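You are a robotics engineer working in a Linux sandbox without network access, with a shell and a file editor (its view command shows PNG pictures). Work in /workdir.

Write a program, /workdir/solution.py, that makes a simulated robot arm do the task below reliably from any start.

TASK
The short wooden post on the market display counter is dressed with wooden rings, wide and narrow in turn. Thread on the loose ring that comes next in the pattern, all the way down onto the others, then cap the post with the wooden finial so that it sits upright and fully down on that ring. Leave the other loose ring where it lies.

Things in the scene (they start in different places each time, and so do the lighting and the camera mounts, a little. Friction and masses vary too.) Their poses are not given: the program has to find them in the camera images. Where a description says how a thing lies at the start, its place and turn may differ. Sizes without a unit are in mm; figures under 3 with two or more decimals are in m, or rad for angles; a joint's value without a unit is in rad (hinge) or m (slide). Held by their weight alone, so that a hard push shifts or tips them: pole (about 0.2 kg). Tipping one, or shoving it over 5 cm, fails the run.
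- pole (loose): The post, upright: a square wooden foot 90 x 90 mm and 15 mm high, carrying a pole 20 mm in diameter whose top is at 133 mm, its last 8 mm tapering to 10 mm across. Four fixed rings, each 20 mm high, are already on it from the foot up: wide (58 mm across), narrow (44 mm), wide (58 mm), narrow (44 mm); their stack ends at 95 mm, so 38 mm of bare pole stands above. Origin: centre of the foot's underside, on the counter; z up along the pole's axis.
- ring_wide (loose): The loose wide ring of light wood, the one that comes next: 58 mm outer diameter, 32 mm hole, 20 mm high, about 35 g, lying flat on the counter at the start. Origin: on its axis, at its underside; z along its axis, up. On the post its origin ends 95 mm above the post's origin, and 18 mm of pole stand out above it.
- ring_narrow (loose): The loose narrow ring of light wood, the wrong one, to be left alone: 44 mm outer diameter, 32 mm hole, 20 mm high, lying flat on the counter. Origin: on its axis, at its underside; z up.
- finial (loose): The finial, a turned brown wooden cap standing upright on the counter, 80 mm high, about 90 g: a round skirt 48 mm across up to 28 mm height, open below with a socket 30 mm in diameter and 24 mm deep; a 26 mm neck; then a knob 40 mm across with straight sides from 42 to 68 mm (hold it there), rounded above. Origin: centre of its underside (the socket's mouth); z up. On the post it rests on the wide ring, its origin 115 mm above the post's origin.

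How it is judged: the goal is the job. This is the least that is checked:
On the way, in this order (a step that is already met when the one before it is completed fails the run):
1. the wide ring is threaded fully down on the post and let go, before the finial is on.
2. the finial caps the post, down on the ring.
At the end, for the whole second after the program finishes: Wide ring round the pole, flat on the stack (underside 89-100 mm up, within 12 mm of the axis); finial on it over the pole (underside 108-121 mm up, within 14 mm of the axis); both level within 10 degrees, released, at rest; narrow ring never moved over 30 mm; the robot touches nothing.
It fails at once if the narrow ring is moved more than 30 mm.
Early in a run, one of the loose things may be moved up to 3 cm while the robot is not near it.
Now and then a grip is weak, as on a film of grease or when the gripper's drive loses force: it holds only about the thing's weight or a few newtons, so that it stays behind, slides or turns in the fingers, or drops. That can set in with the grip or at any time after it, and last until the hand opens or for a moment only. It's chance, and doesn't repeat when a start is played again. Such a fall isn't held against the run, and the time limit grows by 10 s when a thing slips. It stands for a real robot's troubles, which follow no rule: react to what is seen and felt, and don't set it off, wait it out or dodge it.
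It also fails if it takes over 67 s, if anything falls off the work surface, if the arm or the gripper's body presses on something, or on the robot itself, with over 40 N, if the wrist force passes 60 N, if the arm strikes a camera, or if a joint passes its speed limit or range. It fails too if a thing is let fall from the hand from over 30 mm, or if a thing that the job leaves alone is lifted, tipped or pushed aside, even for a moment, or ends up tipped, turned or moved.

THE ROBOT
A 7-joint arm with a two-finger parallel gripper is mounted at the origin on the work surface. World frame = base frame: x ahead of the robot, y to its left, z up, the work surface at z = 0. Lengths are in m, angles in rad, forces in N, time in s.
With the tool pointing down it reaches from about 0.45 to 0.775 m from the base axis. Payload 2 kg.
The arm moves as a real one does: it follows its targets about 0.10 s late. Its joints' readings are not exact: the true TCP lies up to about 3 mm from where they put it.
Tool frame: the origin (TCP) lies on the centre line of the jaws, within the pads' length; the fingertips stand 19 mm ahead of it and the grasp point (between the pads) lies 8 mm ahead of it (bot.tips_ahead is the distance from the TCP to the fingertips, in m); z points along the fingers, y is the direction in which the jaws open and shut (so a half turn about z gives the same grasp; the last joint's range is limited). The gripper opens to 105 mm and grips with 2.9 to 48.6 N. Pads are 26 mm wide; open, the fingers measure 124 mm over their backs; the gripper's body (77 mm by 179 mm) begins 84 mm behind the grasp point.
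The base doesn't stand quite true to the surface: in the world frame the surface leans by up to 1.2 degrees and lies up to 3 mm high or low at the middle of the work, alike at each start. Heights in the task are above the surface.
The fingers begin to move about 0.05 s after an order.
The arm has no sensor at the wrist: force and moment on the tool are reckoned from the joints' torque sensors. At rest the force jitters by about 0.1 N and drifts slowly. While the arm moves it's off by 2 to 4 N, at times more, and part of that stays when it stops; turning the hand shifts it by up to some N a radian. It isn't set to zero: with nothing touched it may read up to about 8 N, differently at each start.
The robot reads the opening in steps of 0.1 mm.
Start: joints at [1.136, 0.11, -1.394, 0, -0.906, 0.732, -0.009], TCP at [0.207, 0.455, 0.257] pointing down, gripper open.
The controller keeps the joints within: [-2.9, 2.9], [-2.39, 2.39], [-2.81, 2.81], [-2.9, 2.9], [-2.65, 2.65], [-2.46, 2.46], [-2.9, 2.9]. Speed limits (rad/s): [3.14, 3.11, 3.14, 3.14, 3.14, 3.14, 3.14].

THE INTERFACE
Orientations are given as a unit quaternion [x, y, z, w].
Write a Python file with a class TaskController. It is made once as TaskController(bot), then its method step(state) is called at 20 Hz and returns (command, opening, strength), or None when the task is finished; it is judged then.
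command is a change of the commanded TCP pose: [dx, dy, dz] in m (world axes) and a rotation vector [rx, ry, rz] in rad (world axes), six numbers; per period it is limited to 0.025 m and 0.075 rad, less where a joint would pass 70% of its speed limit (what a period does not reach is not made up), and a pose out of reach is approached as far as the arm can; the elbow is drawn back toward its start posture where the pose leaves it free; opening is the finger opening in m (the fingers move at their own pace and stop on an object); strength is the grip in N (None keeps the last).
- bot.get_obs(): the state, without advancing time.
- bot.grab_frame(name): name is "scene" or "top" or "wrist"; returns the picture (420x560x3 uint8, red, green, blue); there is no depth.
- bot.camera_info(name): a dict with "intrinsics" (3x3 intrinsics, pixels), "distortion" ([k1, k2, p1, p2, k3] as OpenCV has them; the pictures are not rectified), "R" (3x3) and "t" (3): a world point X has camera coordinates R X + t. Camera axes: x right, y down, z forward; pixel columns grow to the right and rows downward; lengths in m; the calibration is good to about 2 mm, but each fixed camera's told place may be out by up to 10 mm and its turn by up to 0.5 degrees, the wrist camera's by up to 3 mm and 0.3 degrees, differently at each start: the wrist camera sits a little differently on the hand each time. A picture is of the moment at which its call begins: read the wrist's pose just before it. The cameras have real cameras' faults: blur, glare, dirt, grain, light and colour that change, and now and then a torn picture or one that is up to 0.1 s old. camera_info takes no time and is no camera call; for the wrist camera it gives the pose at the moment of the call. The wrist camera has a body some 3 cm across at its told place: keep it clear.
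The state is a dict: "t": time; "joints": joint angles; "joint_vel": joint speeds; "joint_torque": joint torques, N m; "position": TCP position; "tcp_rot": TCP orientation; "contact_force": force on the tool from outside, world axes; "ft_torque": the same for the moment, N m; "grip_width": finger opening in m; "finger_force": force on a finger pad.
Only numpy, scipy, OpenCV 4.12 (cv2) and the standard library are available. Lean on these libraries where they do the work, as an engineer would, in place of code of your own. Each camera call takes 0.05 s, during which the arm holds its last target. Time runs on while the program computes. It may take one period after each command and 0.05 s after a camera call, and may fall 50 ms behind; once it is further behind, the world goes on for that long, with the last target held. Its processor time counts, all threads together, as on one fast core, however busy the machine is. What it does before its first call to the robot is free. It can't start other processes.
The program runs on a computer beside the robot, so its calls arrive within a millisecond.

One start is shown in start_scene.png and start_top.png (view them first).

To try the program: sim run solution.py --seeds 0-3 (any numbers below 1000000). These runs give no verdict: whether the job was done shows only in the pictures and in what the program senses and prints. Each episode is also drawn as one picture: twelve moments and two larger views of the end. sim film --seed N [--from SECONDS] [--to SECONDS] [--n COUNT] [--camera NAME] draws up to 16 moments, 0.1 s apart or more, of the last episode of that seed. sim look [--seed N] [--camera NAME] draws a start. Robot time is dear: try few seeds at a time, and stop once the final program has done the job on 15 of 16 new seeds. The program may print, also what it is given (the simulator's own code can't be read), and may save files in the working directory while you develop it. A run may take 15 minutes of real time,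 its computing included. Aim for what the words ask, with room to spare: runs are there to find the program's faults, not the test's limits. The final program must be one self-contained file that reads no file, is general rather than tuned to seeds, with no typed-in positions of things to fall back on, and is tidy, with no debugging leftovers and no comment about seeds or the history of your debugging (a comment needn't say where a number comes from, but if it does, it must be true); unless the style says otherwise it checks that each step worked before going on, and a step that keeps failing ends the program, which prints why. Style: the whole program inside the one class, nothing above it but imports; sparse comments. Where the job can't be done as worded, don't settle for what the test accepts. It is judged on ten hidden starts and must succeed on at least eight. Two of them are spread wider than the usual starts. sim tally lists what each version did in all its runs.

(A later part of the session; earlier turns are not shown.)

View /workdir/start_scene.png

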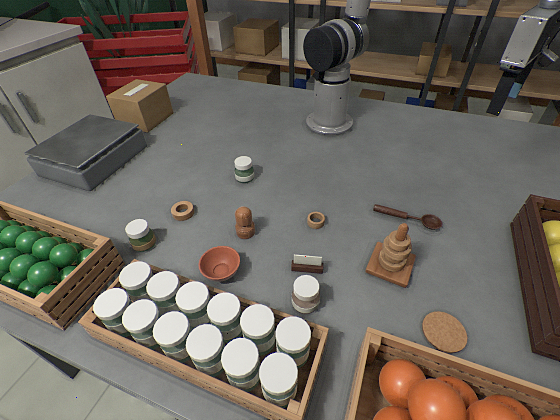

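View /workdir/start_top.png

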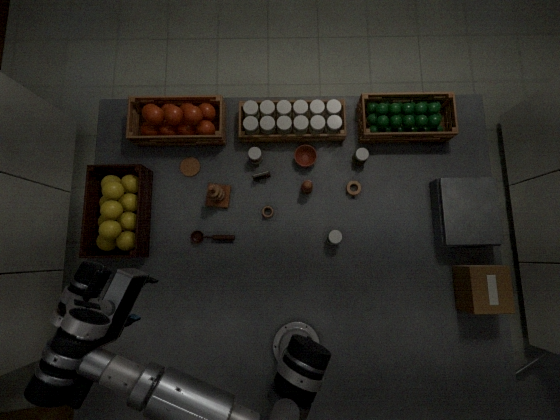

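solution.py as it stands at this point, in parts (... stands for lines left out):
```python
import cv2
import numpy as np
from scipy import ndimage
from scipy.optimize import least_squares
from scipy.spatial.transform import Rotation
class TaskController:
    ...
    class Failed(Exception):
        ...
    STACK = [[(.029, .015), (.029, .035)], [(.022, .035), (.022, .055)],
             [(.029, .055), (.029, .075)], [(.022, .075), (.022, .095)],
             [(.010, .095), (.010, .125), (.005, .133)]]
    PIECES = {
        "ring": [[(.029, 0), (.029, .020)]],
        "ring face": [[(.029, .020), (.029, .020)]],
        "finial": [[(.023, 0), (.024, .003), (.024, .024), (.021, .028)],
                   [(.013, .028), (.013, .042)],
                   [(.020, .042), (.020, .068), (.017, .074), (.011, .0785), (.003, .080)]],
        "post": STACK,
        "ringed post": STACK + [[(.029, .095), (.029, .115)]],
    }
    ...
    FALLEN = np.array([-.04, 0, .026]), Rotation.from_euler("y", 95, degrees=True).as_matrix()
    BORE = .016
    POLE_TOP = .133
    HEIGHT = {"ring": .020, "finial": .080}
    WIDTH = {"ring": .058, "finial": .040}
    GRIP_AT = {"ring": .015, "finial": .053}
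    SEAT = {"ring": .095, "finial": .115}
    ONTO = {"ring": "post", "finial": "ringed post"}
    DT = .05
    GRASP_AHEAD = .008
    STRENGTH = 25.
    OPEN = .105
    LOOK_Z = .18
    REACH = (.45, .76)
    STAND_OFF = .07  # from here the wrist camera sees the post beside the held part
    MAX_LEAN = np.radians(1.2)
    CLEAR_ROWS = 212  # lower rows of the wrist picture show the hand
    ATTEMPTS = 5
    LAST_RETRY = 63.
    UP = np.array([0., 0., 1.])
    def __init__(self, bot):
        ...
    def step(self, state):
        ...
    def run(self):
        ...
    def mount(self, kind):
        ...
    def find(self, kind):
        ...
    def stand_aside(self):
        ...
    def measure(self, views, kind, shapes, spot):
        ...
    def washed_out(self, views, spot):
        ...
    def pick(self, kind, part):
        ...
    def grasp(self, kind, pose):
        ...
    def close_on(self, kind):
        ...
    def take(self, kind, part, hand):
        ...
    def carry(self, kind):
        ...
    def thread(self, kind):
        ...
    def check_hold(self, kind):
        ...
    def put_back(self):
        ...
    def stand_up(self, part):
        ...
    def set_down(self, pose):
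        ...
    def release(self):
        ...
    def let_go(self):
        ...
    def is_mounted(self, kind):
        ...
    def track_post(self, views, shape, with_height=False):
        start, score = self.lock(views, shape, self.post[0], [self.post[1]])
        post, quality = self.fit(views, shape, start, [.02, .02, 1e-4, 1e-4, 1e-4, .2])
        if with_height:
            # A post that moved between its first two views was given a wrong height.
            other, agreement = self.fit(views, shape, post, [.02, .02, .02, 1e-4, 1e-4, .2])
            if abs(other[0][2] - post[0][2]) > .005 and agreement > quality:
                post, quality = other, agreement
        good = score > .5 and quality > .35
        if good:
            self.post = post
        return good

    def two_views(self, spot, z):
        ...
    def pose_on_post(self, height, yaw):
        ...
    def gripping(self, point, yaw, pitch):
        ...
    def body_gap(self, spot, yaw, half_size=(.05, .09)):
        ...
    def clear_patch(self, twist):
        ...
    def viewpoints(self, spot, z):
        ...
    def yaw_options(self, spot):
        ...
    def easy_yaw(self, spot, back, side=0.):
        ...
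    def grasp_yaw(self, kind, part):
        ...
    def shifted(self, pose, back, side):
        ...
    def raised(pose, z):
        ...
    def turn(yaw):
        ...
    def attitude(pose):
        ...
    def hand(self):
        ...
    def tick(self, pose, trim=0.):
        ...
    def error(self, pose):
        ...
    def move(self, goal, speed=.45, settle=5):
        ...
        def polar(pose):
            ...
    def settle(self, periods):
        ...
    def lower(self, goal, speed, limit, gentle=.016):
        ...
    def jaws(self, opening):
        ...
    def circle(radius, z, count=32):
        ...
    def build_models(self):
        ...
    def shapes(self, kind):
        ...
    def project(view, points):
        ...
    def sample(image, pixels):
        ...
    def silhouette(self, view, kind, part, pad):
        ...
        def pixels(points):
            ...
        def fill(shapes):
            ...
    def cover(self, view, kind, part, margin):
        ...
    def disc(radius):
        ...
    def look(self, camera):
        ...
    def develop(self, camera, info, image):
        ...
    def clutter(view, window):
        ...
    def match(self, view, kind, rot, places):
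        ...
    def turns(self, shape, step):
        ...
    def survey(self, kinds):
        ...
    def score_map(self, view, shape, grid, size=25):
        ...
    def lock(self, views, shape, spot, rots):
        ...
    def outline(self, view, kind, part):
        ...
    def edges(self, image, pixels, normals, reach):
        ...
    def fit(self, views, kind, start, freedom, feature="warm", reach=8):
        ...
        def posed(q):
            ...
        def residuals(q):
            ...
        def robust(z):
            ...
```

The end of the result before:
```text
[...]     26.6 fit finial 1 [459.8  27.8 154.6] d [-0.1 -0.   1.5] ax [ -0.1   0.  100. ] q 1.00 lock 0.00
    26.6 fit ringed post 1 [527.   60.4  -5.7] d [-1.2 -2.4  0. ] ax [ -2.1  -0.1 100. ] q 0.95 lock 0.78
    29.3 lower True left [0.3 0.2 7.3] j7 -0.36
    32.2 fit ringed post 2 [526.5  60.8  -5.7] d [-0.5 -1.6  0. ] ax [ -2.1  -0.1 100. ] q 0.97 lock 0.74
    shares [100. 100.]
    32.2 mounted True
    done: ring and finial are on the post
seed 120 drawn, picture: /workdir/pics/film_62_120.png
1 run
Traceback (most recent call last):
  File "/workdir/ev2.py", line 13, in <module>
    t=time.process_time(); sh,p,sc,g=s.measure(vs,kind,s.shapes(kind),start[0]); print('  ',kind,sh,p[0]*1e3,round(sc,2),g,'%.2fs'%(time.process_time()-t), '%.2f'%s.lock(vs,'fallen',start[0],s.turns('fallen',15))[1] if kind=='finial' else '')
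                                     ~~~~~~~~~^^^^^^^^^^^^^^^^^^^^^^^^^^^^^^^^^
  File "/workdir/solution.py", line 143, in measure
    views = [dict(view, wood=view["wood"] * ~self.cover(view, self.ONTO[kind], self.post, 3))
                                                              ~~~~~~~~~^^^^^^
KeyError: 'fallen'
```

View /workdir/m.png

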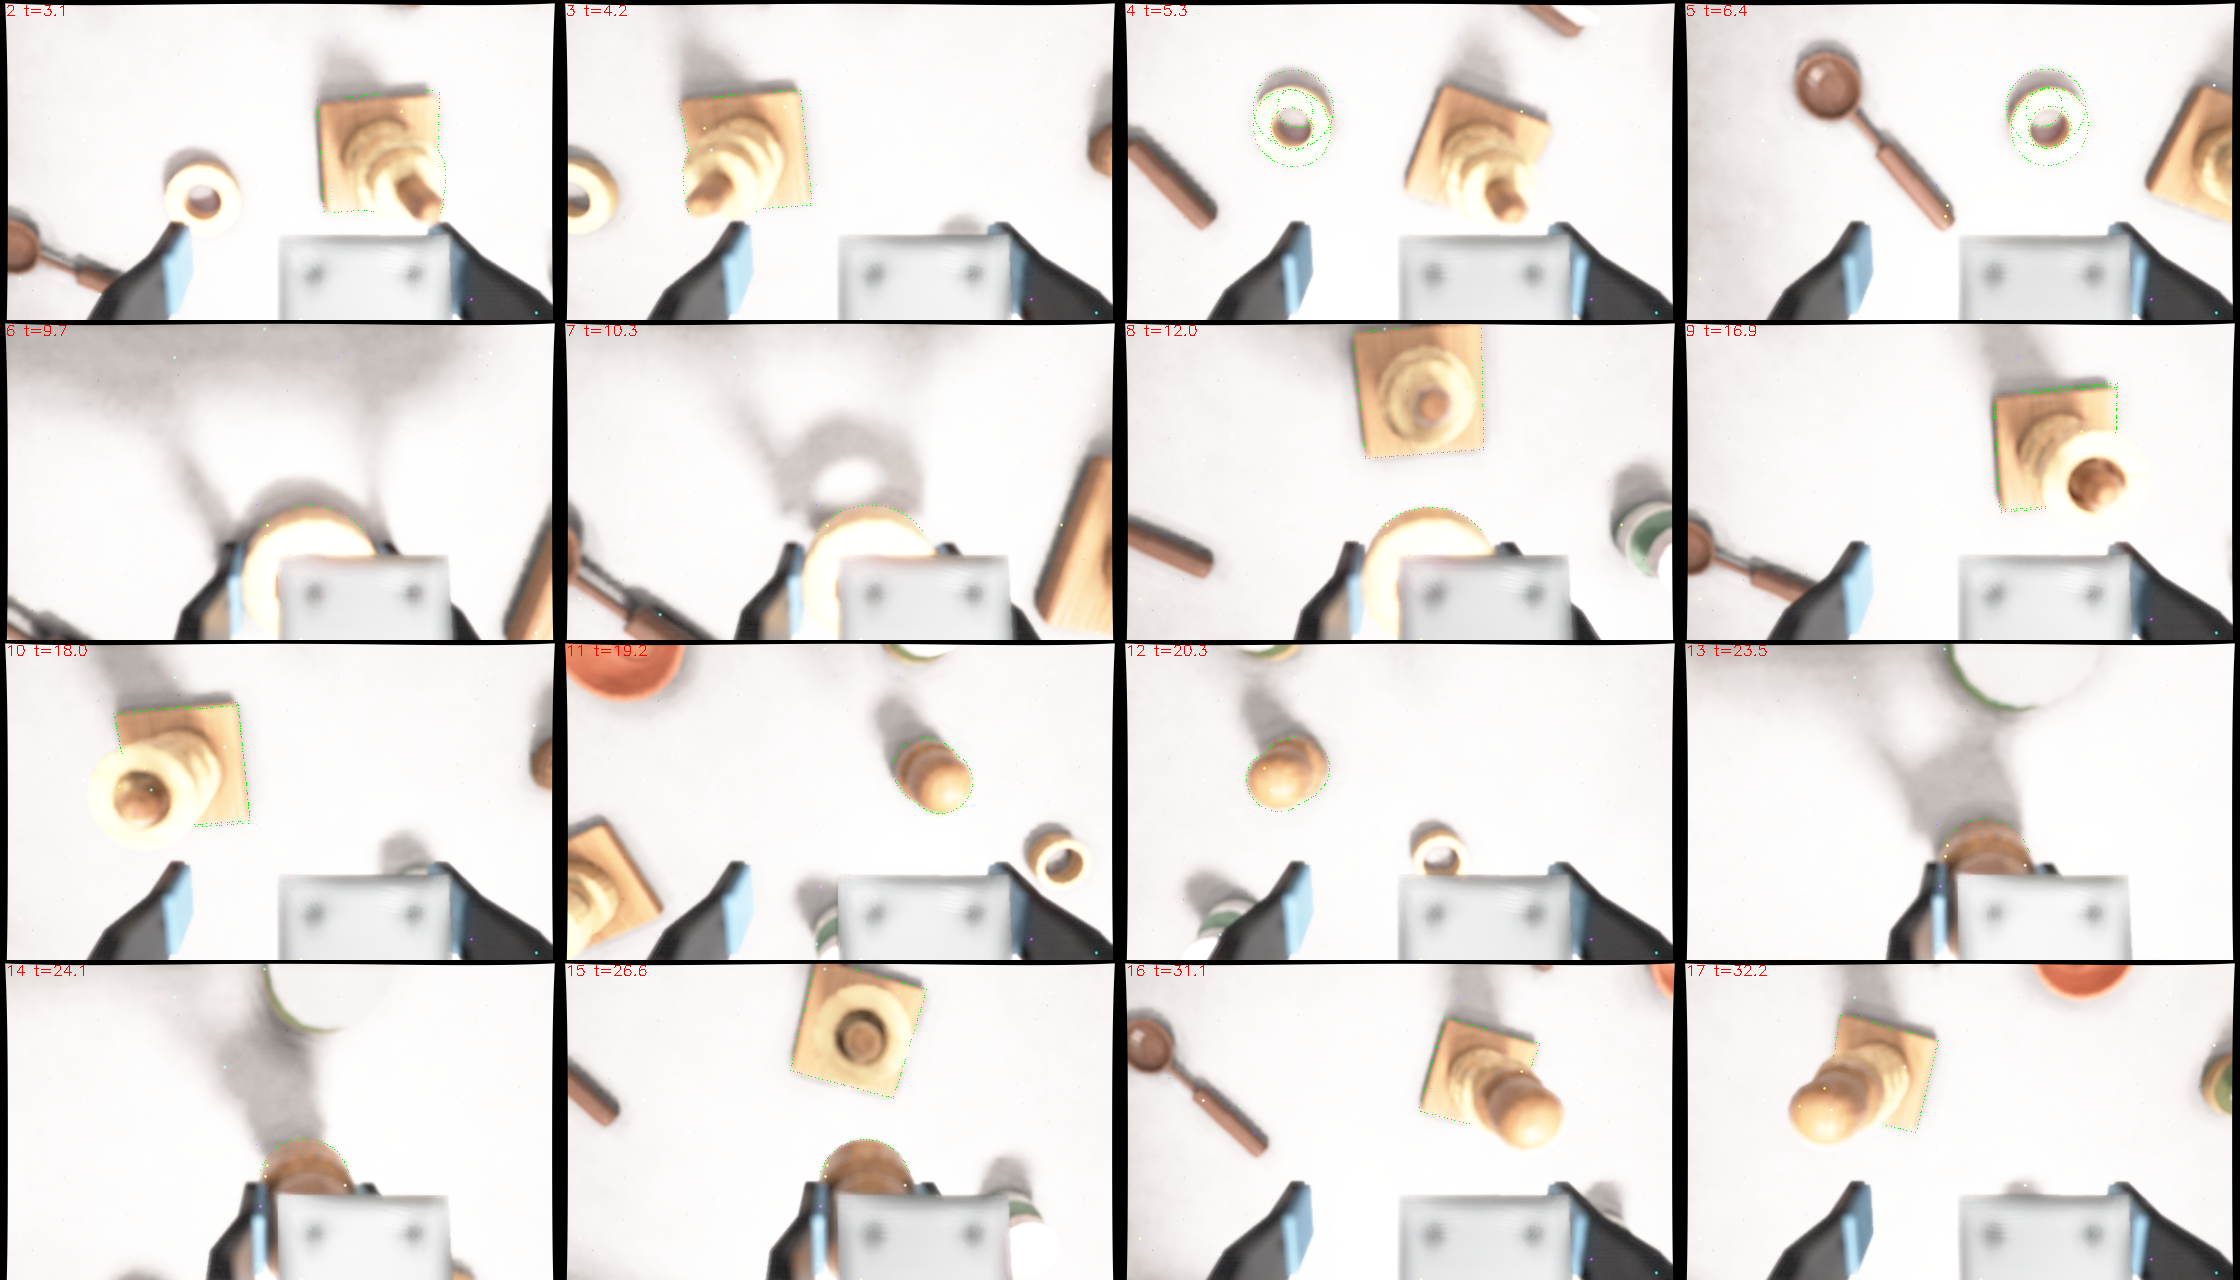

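```bash
cd /workdir; sed -i 's/good = score > .5 and quality > .35/good = score > .4 and quality > .35/' solution.py; awk 'length>110' solution.py; sed -n '/def move/,$p' solution.py; sim run solution.py --seeds 300-303 | tee final.log | grep -v drawn
```

```text
    def move(self, goal, speed=.45, settle=5):
        """Moves smoothly, on an arc round the base."""
        def polar(pose):
            return np.r_[np.hypot(*pose[:2]), np.arctan2(pose[1], pose[0]), pose[2:]]

        a, b = polar(self.pose), polar(goal)
        d = b - a
        length = np.linalg.norm([d[0], d[1] * max(a[0], b[0]), d[2]])
        angle = max(np.linalg.norm(d[3:]), abs(d[3] - d[1]))
        duration = max(np.pi / 2 * max(length / speed, angle / 1.4), 1.7 * np.sqrt(length))
        for s in np.linspace(0, np.pi, int(duration / self.DT) + 2)[1:]:
            q = a + d * (1 - np.cos(s)) / 2
            yield from self.tick(np.r_[q[0] * np.cos(q[1]), q[0] * np.sin(q[1]), q[2:]])
        if settle:
            yield from self.settle(settle)

    def settle(self, periods):
        """Waits for the arm to arrive, trimming what friction or a limit has left over."""
        for i in range(periods + 25):
            error = self.error(self.pose)
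            if i >= periods and np.linalg.norm(error[:3]) < .006 and np.linalg.norm(error[3:]) < .03:
                return
            yield from self.tick(self.pose, .15 * error * (i >= 2))
        # Out of reach: carry on from where the arm really is.
        self.pose = np.r_[self.hand()[0], self.pose[3:]]

    def lower(self, goal, speed, limit, gentle=.016):
        """Goes straight down, the last part at half speed; True if contact stopped it."""
        if np.linalg.norm(goal[:2] - self.pose[:2]) > .01:
            raise self.Failed("the arm cannot reach the place")
        heights = [self.pose[2]]
        while heights[-1] > goal[2]:
            pace = speed if heights[-1] > goal[2] + gentle else speed / 2
            heights.append(max(heights[-1] - pace * self.DT, goal[2]))
        forces = []
        for z in heights[1:] + [goal[2]] * 3:
            pose = self.raised(goal, z)
            yield from self.tick(pose, self.error(self.pose) * [.15, .15, 0, .1, .1, .1])
            forces.append(self.bot.get_obs()["contact_force"][2])
            if len(forces) > 6 and forces[-1] - np.median(forces[-14:-3]) > limit:
                yield from self.tick(self.raised(pose, self.hand()[0][2]))
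                return True
        return False

    def jaws(self, opening):
        self.opening = opening
        widths = []
        while len(widths) < 5 or (np.ptp(widths[-3:]) > .0003 and len(widths) < 30):
            yield from self.tick(self.pose)
            widths.append(self.bot.get_obs()["grip_width"])

    # ---- shape models ----

    @staticmethod
    def circle(radius, z, count=32):
        a = np.linspace(0, 2 * np.pi, count, endpoint=False)
        return np.c_[radius * np.cos(a), radius * np.sin(a), np.full(count, z)]

    def build_models(self):
        """Convex solids for drawing each part, and points on its skin for fitting its outline."""
        self.solids, self.skin, self.bores = {}, {}, {}
        run = np.linspace(-.045, .045, 60)
        foot = np.array([[*xy, z] for u in run for e in (-.045, .045) for xy in ((u, e), (e, u))
                         for z in (0, .015)])
        for kind, pieces in self.PIECES.items():
            self.solids[kind] = [np.vstack([self.circle(*p) for p in piece]) for piece in pieces]
            # A threaded ring may lie off centre, so it is left out of the post's skin.
            skin = [self.circle(r, z, 90) for piece in pieces[:len(self.STACK)]
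                    for a, b in zip(piece, piece[1:])
                    for r, z in np.linspace(a, b, int(np.hypot(*np.subtract(a, b)) / .002) + 2)]
            if kind in ("ring", "ring face"):
                self.bores[kind] = [self.circle(self.BORE, z, 60) for _, z in pieces[0]]
                skin += self.bores[kind]
            elif kind != "finial":
                skin.append(foot)
                self.solids[kind].append(foot[(abs(foot[:, :2]) == .045).all(1)])
            self.skin[kind] = np.vstack(skin)
        origin, rot = self.FALLEN
        self.solids["fallen"] = [solid @ rot.T + origin for solid in self.solids["finial"]]
        self.skin["fallen"] = self.skin["finial"] @ rot.T + origin

    def shapes(self, kind):
        return (kind, "fallen") if kind == "finial" and kind in self.handled else (kind,)

    @staticmethod
    def project(view, points):
        h = points @ view["P"][:, :3].T + view["P"][:, 3]
        return h[..., :2] / h[..., 2:]

    @staticmethod
    def sample(image, pixels):
        return ndimage.map_coordinates(image, [pixels[..., 1], pixels[..., 0]], order=1)

    def silhouette(self, view, kind, part, pad):
        """The part's outline as a soft patch, and the patch's corner in the picture."""
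        def pixels(points):
            return self.project(view, points @ part[1].T + part[0])

        def fill(shapes):
            mask = np.zeros(size[::-1] * 4, np.uint8)
            for shape in shapes:
                hull = cv2.convexHull(np.round((shape - corner) * 4 + 1.5).astype(np.int32))
                cv2.fillConvexPoly(mask, hull, 255)
            return mask

        shapes = [pixels(solid) for solid in self.solids[kind]]
        corner = np.floor(np.vstack(shapes).min(0) - pad).astype(int)
        size = np.ceil(np.vstack(shapes).max(0) + pad).astype(int) - corner
        mask = fill(shapes)
        if kind in self.bores:
            lower, upper = (fill([pixels(rim)]) for rim in self.bores[kind])
            mask &= ~(lower & upper)
        return cv2.resize(mask, tuple(size), interpolation=cv2.INTER_AREA) / np.float32(255), corner

    def cover(self, view, kind, part, margin):
        patch, corner = self.silhouette(view, kind, part, 1)
        mask = cv2.warpAffine(patch, np.c_[np.eye(2), corner], view["wood"].shape[::-1])
        return cv2.dilate(mask, self.disc(margin)) > .5

    @staticmethod
    def disc(radius):
        return cv2.getStructuringElement(cv2.MORPH_ELLIPSE, (2 * radius + 1,) * 2)

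    # ---- seeing ----

    def look(self, camera):
        a = self.bot.grab_frame(camera)
        info, hand = self.bot.camera_info(camera), self.hand()
        b, c = self.bot.grab_frame(camera), self.bot.grab_frame(camera)
        median = np.maximum(np.minimum(a, b), np.minimum(np.maximum(a, b), c))
        return dict(self.develop(camera, info, median), hand=hand)

    def develop(self, camera, info, image):
        """Rectifies a picture and balances it on the grey counter, against which wood is warm."""
        close = camera == "wrist"
        matrix = np.array(info["intrinsics"])
        if close:
            image = cv2.medianBlur(image, 3)
        maps = cv2.initUndistortRectifyMap(matrix, np.array(info["distortion"]), None, matrix,
                                           image.shape[1::-1], cv2.CV_16SC2)
        image = cv2.remap(image, *maps, cv2.INTER_LINEAR, borderMode=cv2.BORDER_REFLECT).astype(np.float32)
        blown = image[..., 0] > 248
        light = -.2 * np.log(1.05 - cv2.GaussianBlur(image[..., 1], (0, 0), 1.) / 255)
        counter = image[:self.CLEAR_ROWS:4, ::4] if close else image[100:300:4, 140:420:4]
        image /= np.median(counter.reshape(-1, 3), 0) + 1e-3
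        image = cv2.GaussianBlur(image, (0, 0), 1. if close else .7)
        red, blue = image[..., 0], image[..., 2]
        ratio = np.log((red + .15) / (blue + .15))
        # "warm" places edges best; "ratio" also holds up on wood in deep shadow.
        return {"P": matrix @ np.c_[info["R"], info["t"]], "image": image, "blown": blown, "light": light,
                "wood": np.clip(ratio, 0, .5 if close else .8), "pad": 8 if close else 4,
                "warm": (red - blue) / np.sqrt((red + blue) / 2 + .1), "ratio": .4 * np.tanh(ratio / .33)}

    @staticmethod
    def clutter(view, window):
        """Marks what is too coloured, bright or dark to be the counter."""
        grey = view["image"].mean(2)
        colour = np.ptp(view["image"], axis=2) / (grey + .15)
        grey = grey * 80 / (cv2.medianBlur(np.clip(grey * 80, 0, 255).astype(np.uint8), window) + 1.)
        return np.clip(np.maximum.reduce([colour * 10 - .8, grey * 8 - 9, 2.5 - grey * 5]), 0, 1)

    def match(self, view, kind, rot, places):
        """Normalised correlation of the part's silhouette with the picture at each of the places."""
        centre = places.mean(0)
        patch, corner = self.silhouette(view, kind, (centre, rot), view["pad"])
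        middle = rot @ self.skin[kind].mean(0)
        at = self.project(view, places + middle) - self.project(view, centre + middle) + corner
        low = np.floor(at.min(0)).astype(int)
        size = np.ceil(at.max(0)).astype(int) + patch.shape[::-1] + 1 - low
        window = cv2.warpAffine(view["wood"], np.c_[np.eye(2), -low].astype(float), tuple(size),
                                flags=cv2.INTER_NEAREST)
        patch = cv2.GaussianBlur(patch, (0, 0), 1.)
        zone = cv2.dilate((patch > .5).astype(np.float32), self.disc(view["pad"]))
        count = zone.sum()
        patch = (patch - (patch * zone).sum() / count) * zone
        product, total, squares = (cv2.matchTemplate(a, b, cv2.TM_CCORR) for a, b in (
            (window, patch / np.linalg.norm(patch)), (window, zone), (window * window, zone)))
        spread = np.sqrt(np.maximum(squares - total ** 2 / count, 0) + count * .03 ** 2)
        return self.sample(product / spread, at - low)

    def turns(self, shape, step):
        span = {"post": 90, "fallen": 360}.get(shape, step)
        return [self.turn(a) for a in np.radians(range(0, span, step))]

    def survey(self, kinds):
        """Notes the three likeliest places of each part, from both fixed cameras; returns the top view."""
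        views = [self.look("top"), self.look("scene")]
        grid = np.mgrid[.25:.849:.004, -.55:.549:.004, 0:1].reshape(3, 150, 275).transpose(1, 2, 0)
        for kind in kinds:
            total = np.max([sum(self.score_map(view, shape, grid) for view in views)
                            for shape in self.shapes(kind)], 0)
            self.spots[kind] = []
            for _ in range(3):
                spot = grid.reshape(-1, 3)[total.argmax()]
                self.spots[kind].append(spot)
                total[np.linalg.norm(grid - spot, axis=2) < .05] = 0
        return views[0]

    def score_map(self, view, shape, grid, size=25):
        scores = np.zeros(grid.shape[:2])
        rots = self.turns(shape, 30)
        for i, j in np.ndindex(len(grid) // size, len(grid[0]) // size):
            tile = np.s_[size * i:size * (i + 1), size * j:size * (j + 1)]
            places = grid[tile].reshape(-1, 3)
            scores[tile].flat = np.max([self.match(view, shape, rot, places) for rot in rots], 0)
        # The maximum filter absorbs the error in the cameras' told places.
        return ndimage.maximum_filter(scores, 7) + .1 * ndimage.gaussian_filter(scores, 2)

    def lock(self, views, shape, spot, rots):
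        """The best match near a spot in the wrist views, as a start for the fit."""
        places = spot + np.mgrid[-.07:.071:.002, -.07:.071:.002, 0:1].reshape(3, -1).T
        scores = np.array([np.mean([self.match(view, shape, rot, places) for view in views], 0)
                           for rot in rots])
        i, j = np.unravel_index(scores.argmax(), scores.shape)
        return (places[j], rots[i]), scores[i, j]

    def outline(self, view, kind, part):
        """Skin points on the part's outline, with their pixels and outward normals."""
        patch, corner = self.silhouette(view, kind, part, 5)
        patch = cv2.GaussianBlur(patch, (0, 0), 1.2)
        pixels = self.project(view, self.skin[kind] @ part[1].T + part[0])
        depth = self.sample(patch, pixels - corner)
        clear = (pixels > 8).all(1) & (pixels < [view["wood"].shape[1] - 8, self.CLEAR_ROWS]).all(1)
        keep = np.flatnonzero((depth < .66) & clear)
        keep = keep[np.argsort(depth[keep])]
        keep = keep[np.unique(pixels[keep] // 4 @ [1, 1000], return_index=True)[1]]
        normals = -np.stack([self.sample(g, pixels[keep] - corner) for g in np.gradient(patch)[::-1]], 1)
        normals /= np.linalg.norm(normals, axis=1, keepdims=True) + 1e-9
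        return self.skin[kind][keep], pixels[keep], normals

    def edges(self, image, pixels, normals, reach):
        """Where the wood ends along each normal, and whether it clearly does."""
        steps = np.arange(-reach - 2, reach + 2.1, .5)
        profiles = self.sample(image, pixels[:, None] + steps[:, None] * normals[:, None])
        fall = -ndimage.gaussian_filter1d(profiles, 2, axis=1, order=1, mode="nearest")
        peak = fall[:, 3:-3].argmax(1) + 3
        a, b, c = (fall[np.arange(len(peak)), peak + k] for k in (-1, 0, 1))
        offset = steps[peak] + .25 * (a - c) / np.minimum(a - 2 * b + c, -1e-9)
        return pixels + offset[:, None] * normals, (b > a) & (b > c) & (b > .003)

    def fit(self, views, kind, start, freedom, feature="warm", reach=8):
        """Fits the outline to the edges seen; returns the pose and its least share of agreement.

        freedom is the expected shift and turn from start. A last unknown is the edges' bias.
        """
        def posed(q):
            return start[0] + q[:3], Rotation.from_rotvec(q[3:6]).as_matrix() @ start[1]

        def residuals(q):
            origin, rot = posed(q)
            misses = [((self.project(view, points @ rot.T + origin) - seen) * normals).sum(1) + q[6]
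                      for view, points, seen, normals in pairs]
            return np.concatenate(misses + [q / scale])

        def robust(z):
            rho = np.array([np.log1p(z), 1 / (1 + z), -1 / (1 + z) ** 2])
            rho[:, -7:] = z[-7:], np.ones(7), np.zeros(7)
            return rho

        scale = np.r_[freedom, .15]
        q = np.zeros(7)
        for span in (reach, reach, 5, 4):
            pairs, counts = [], []
            for view in views:
                points, pixels, normals = self.outline(view, kind, posed(q))
                seen, found = self.edges(view[feature], pixels, normals, span)
                pairs.append((view, points[found], seen[found], normals[found]))
                counts.append(max(len(points), 10))
            result = least_squares(residuals, q, loss=robust, f_scale=span / 4, x_scale="jac", max_nfev=12)
            q = result.x
        misses = np.split(result.fun, np.cumsum([len(pair[1]) for pair in pairs]))
        return posed(q), min((abs(miss) < 2.5).sum() / count for miss, count in zip(misses, counts))
seed 300: ran (35.39 s, 1.44 s of it while the program computed)
  peaks (forces smoothed over 0.04 s; joint_speed as a share of its limit): {'wrist_N': 8.4, 'joint_speed': 0.26}
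  printed:
    done: ring and finial are on the post
seed 301: ran (35.38 s, 1.48 s of it while the program computed)
  peaks (forces smoothed over 0.04 s; joint_speed as a share of its limit): {'wrist_N': 7.87, 'joint_speed': 0.32}
  printed:
    done: ring and finial are on the post
seed 302: ran (39.53 s, 0.97 s of it while the program computed)
  peaks (forces smoothed over 0.04 s; joint_speed as a share of its limit): {'wrist_N': 8.33, 'joint_speed': 0.24}
  printed:
    done: ring and finial are on the post
seed 303: ran (35.77 s, 0.82 s of it while the program computed)
  peaks (forces smoothed over 0.04 s; joint_speed as a share of its limit): {'wrist_N': 10.86, 'joint_speed': 0.28}
  printed:
    done: ring and finial are on the post
4 run
```

```bash
cd /workdir; sim run solution.py --seeds 304-309 | tee -a final.log | grep -v drawn; sim run solution.py --seeds 310-315 | tee -a final.log | grep -v drawn; python3 - <<'E'
import cv2,glob,numpy as np
ims=[];sc=[]
for s in range(300,316):
    im=cv2.imread(sorted(glob.glob(f'pics/film_*_{s}.png'))[-1])
    a=im[675:1000,0:600].copy(); cv2.putText(a,str(s),(500,25),0,.8,(0,255,255),2); ims.append(cv2.resize(a,(480,260)))
    sc.append(np.hstack([cv2.resize(x[50:190,40:280],None,fx=2,fy=2,interpolation=cv2.INTER_CUBIC) for x in (im[0:225,0:300],im[450:675,900:1200])]))
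cv2.imwrite('m.png',np.vstack([np.hstack(ims[i:i+4]) for i in range(0,16,4)]))
cv2.imwrite('m0.png',np.vstack([np.hstack(sc[i:i+2]) for i in range(0,16,2)]))
E
sim tally
```

View /workdir/m.png

View /workdir/m0.png

```text
seed 304: ran (41.19 s, 0.84 s of it while the program computed)
  peaks (forces smoothed over 0.04 s; joint_speed as a share of its limit): {'wrist_N': 9.87, 'joint_speed': 0.28}
  printed:
    done: ring and finial are on the post
seed 305: ran (36.86 s, 1.36 s of it while the program computed)
  peaks (forces smoothed over 0.04 s; joint_speed as a share of its limit): {'wrist_N': 6.56, 'joint_speed': 0.25}
  printed:
    done: ring and finial are on the post
seed 306: ran (35.33 s, 1.18 s of it while the program computed)
  peaks (forces smoothed over 0.04 s; joint_speed as a share of its limit): {'wrist_N': 7.28, 'joint_speed': 0.28}
  printed:
    done: ring and finial are on the post
seed 307: ran (32.22 s, 0.78 s of it while the program computed)
  peaks (forces smoothed over 0.04 s; joint_speed as a share of its limit): {'wrist_N': 7.64, 'joint_speed': 0.35}
  printed:
    done: ring and finial are on the post
seed 308: ran (36.54 s, 1.29 s of it while the program computed)
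  peaks (forces smoothed over 0.04 s; joint_speed as a share of its limit): {'wrist_N': 10.98, 'joint_speed': 0.28}
  printed:
    done: ring and finial are on the post
seed 309: ran (39.98 s, 1.43 s of it while the program computed)
  peaks (forces smoothed over 0.04 s; joint_speed as a share of its limit): {'wrist_N': 7.93, 'joint_speed': 0.35}
  printed:
    done: ring and finial are on the post
6 run
seed 310: ran (37.27 s, 1.12 s of it while the program computed)
  peaks (forces smoothed over 0.04 s; joint_speed as a share of its limit): {'wrist_N': 8.07, 'joint_speed': 0.24}
  printed:
    done: ring and finial are on the post
seed 311: ran (36.19 s, 0.84 s of it while the program computed)
  peaks (forces smoothed over 0.04 s; joint_speed as a share of its limit): {'wrist_N': 9.06, 'joint_speed': 0.28}
  printed:
    done: ring and finial are on the post
seed 312: ran (36.76 s, 0.86 s of it while the program computed)
  peaks (forces smoothed over 0.04 s; joint_speed as a share of its limit): {'wrist_N': 7.73, 'joint_speed': 0.27}
  printed:
    done: ring and finial are on the post
seed 313: ran (35.7 s, 0.75 s of it while the program computed)
  peaks (forces smoothed over 0.04 s; joint_speed as a share of its limit): {'wrist_N': 8.47, 'joint_speed': 0.26}
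  printed:
    done: ring and finial are on the post
seed 314: ran (34.18 s, 0.78 s of it while the program computed)
  peaks (forces smoothed over 0.04 s; joint_speed as a share of its limit): {'wrist_N': 9.71, 'joint_speed': 0.28}
  printed:
    done: ring and finial are on the post
seed 315: ran (35.7 s, 0.85 s of it while the program computed)
  peaks (forces smoothed over 0.04 s; joint_speed as a share of its limit): {'wrist_N': 10.89, 'joint_speed': 0.41}
  printed:
    done: ring and finial are on the post
6 run
versions 1-1: 1 runs
version 2, probe.py: 16 runs, on seeds 0-15; peak wrist force 0 N, highest fall 0 mm, largest shift of a thing to be left alone 0 mm
version 3, probe.py: 4 runs, on seeds 0-3; peak wrist force 1 N, highest fall 0 mm, largest shift of a thing to be left alone 0 mm
version 4, dev.py: 2 runs, on seeds 0-1; peak wrist force 18 N, highest fall 0 mm, largest shift of a thing to be left alone 0 mm
version 5, dev.py: 6 runs, on seeds 2-7; peak wrist force 23 N, highest fall 0 mm, largest shift of a thing to be left alone 0 mm
version 6, dev.py: 3 runs, on seeds 8-10; peak wrist force 30 N, highest fall 117 mm, largest shift of a thing to be left alone 13 mm
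version 7, dev.py: 2 runs, on seeds 8-9; peak wrist force 28 N, highest fall 128 mm, largest shift of a thing to be left alone 0 mm
version 8, dev.py: 2 runs, on seeds 11-12; peak wrist force 21 N, highest fall 111 mm, largest shift of a thing to be left alone 0 mm
version 9, solution.py: 8 runs, on seeds 100-107; peak wrist force 2 N, highest fall 0 mm, largest shift of a thing to be left alone 0 mm
version 10, solution.py: 16 runs, on seeds 108-123; peak wrist force 12 N, highest fall 0 mm, largest shift of a thing to be left alone 0 mm
version 11, dev.py: 1 runs, on seeds 120; peak wrist force 2 N, highest fall 0 mm, largest shift of a thing to be left alone 0 mm
version 12, dev.py: 1 runs, on seeds 120; peak wrist force 10 N, highest fall 0 mm, largest shift of a thing to be left alone 0 mm
version 13, solution.py as it stands: 16 runs, on seeds 300-315; peak wrist force 11 N, highest fall 0 mm, largest shift of a thing to be left alone 0 mm
```

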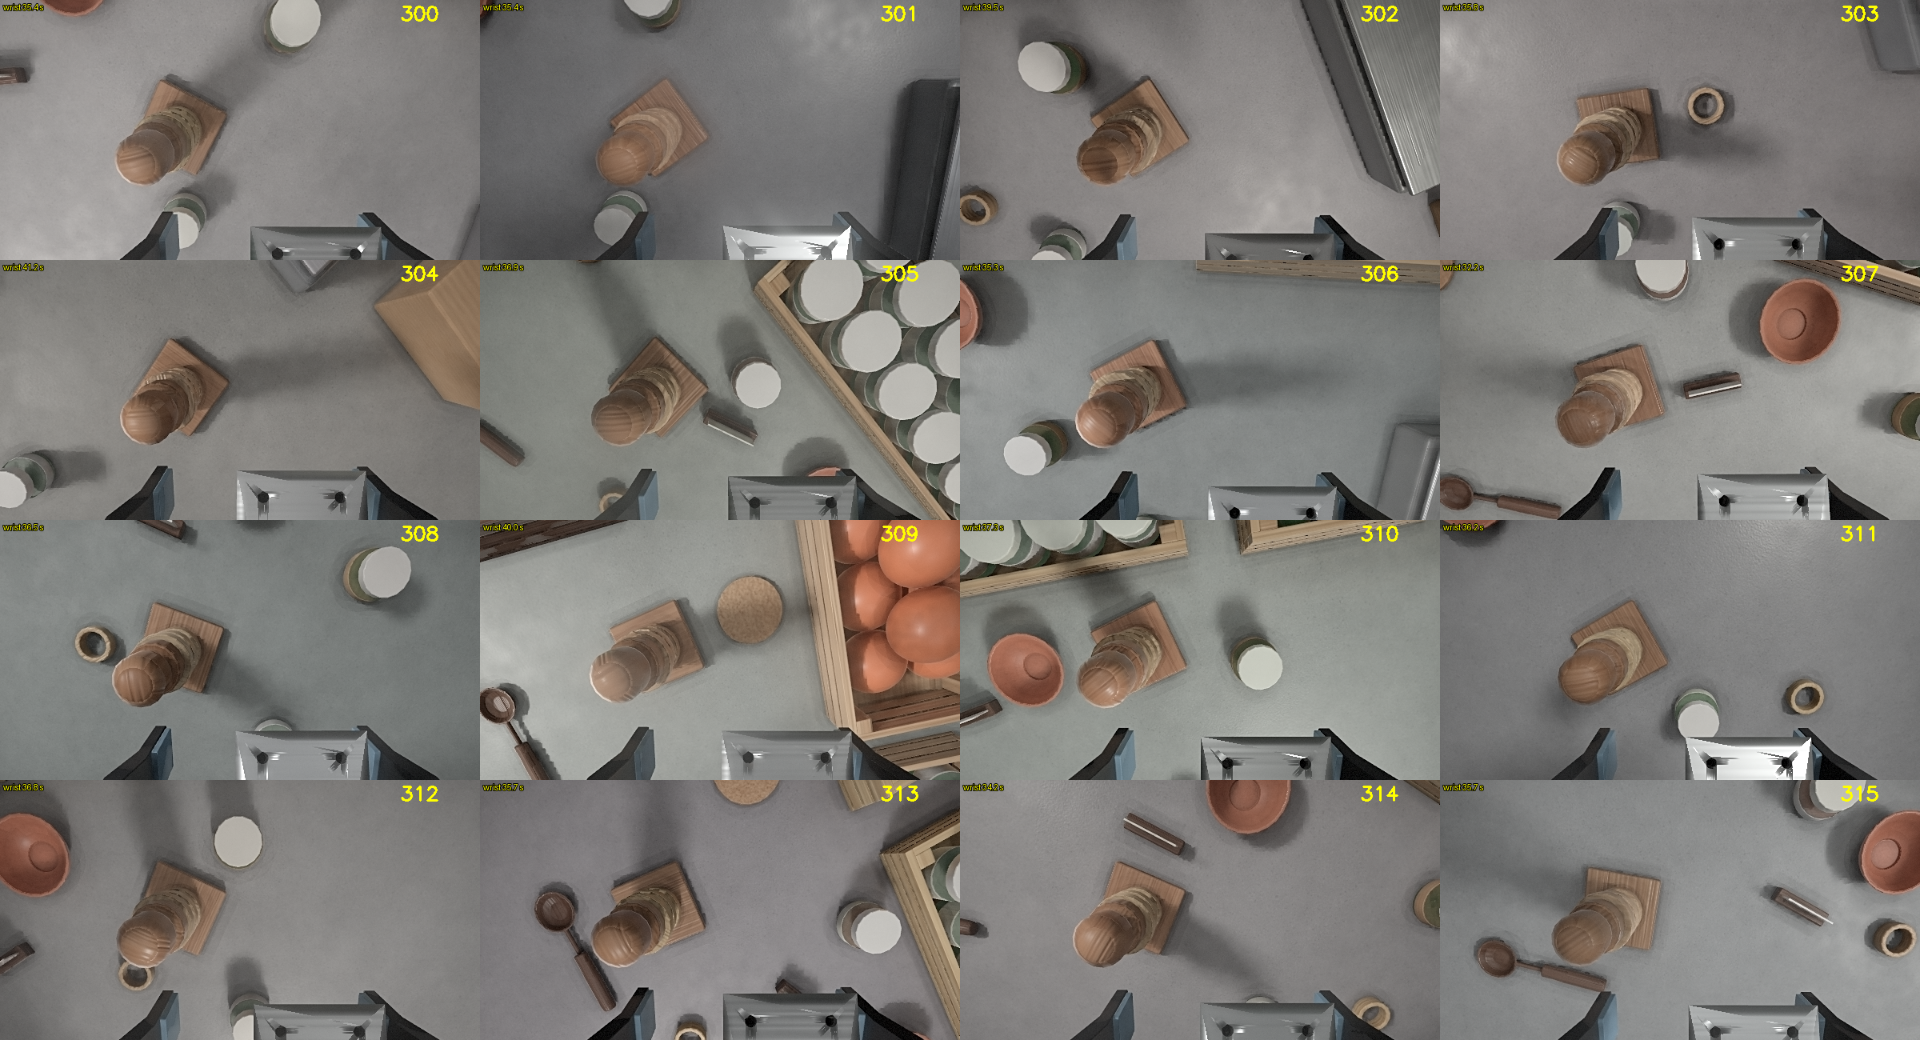

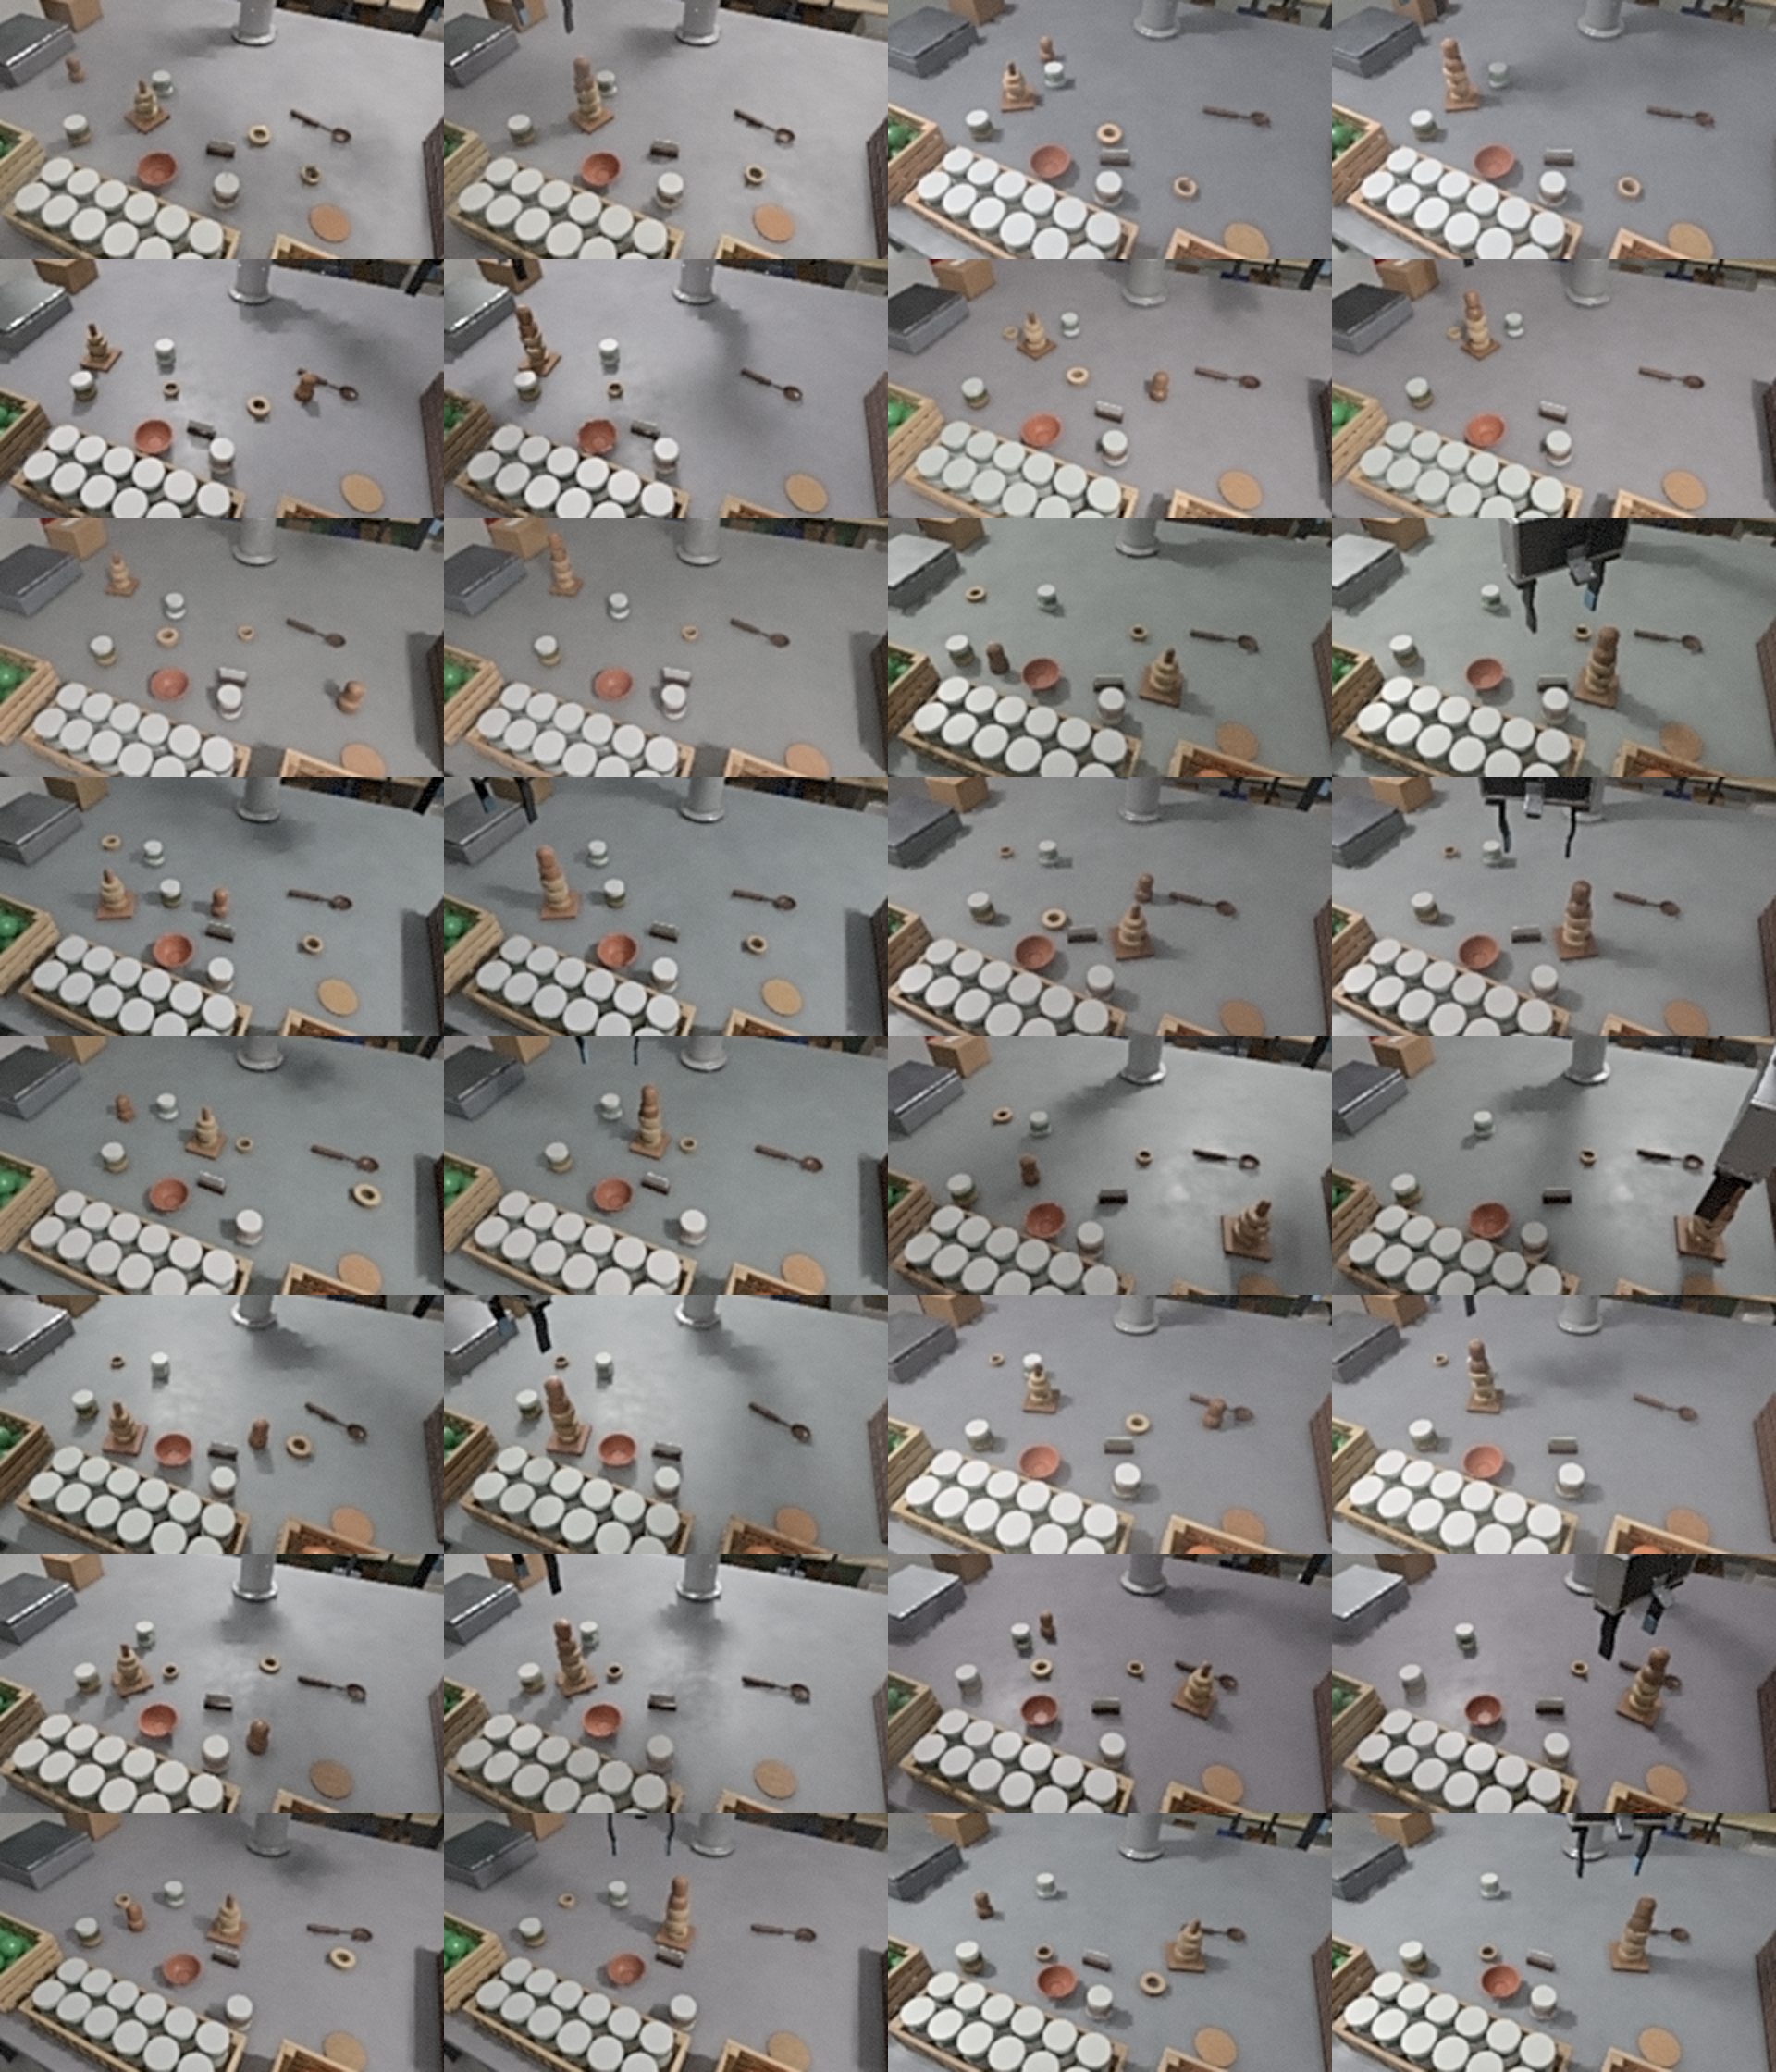

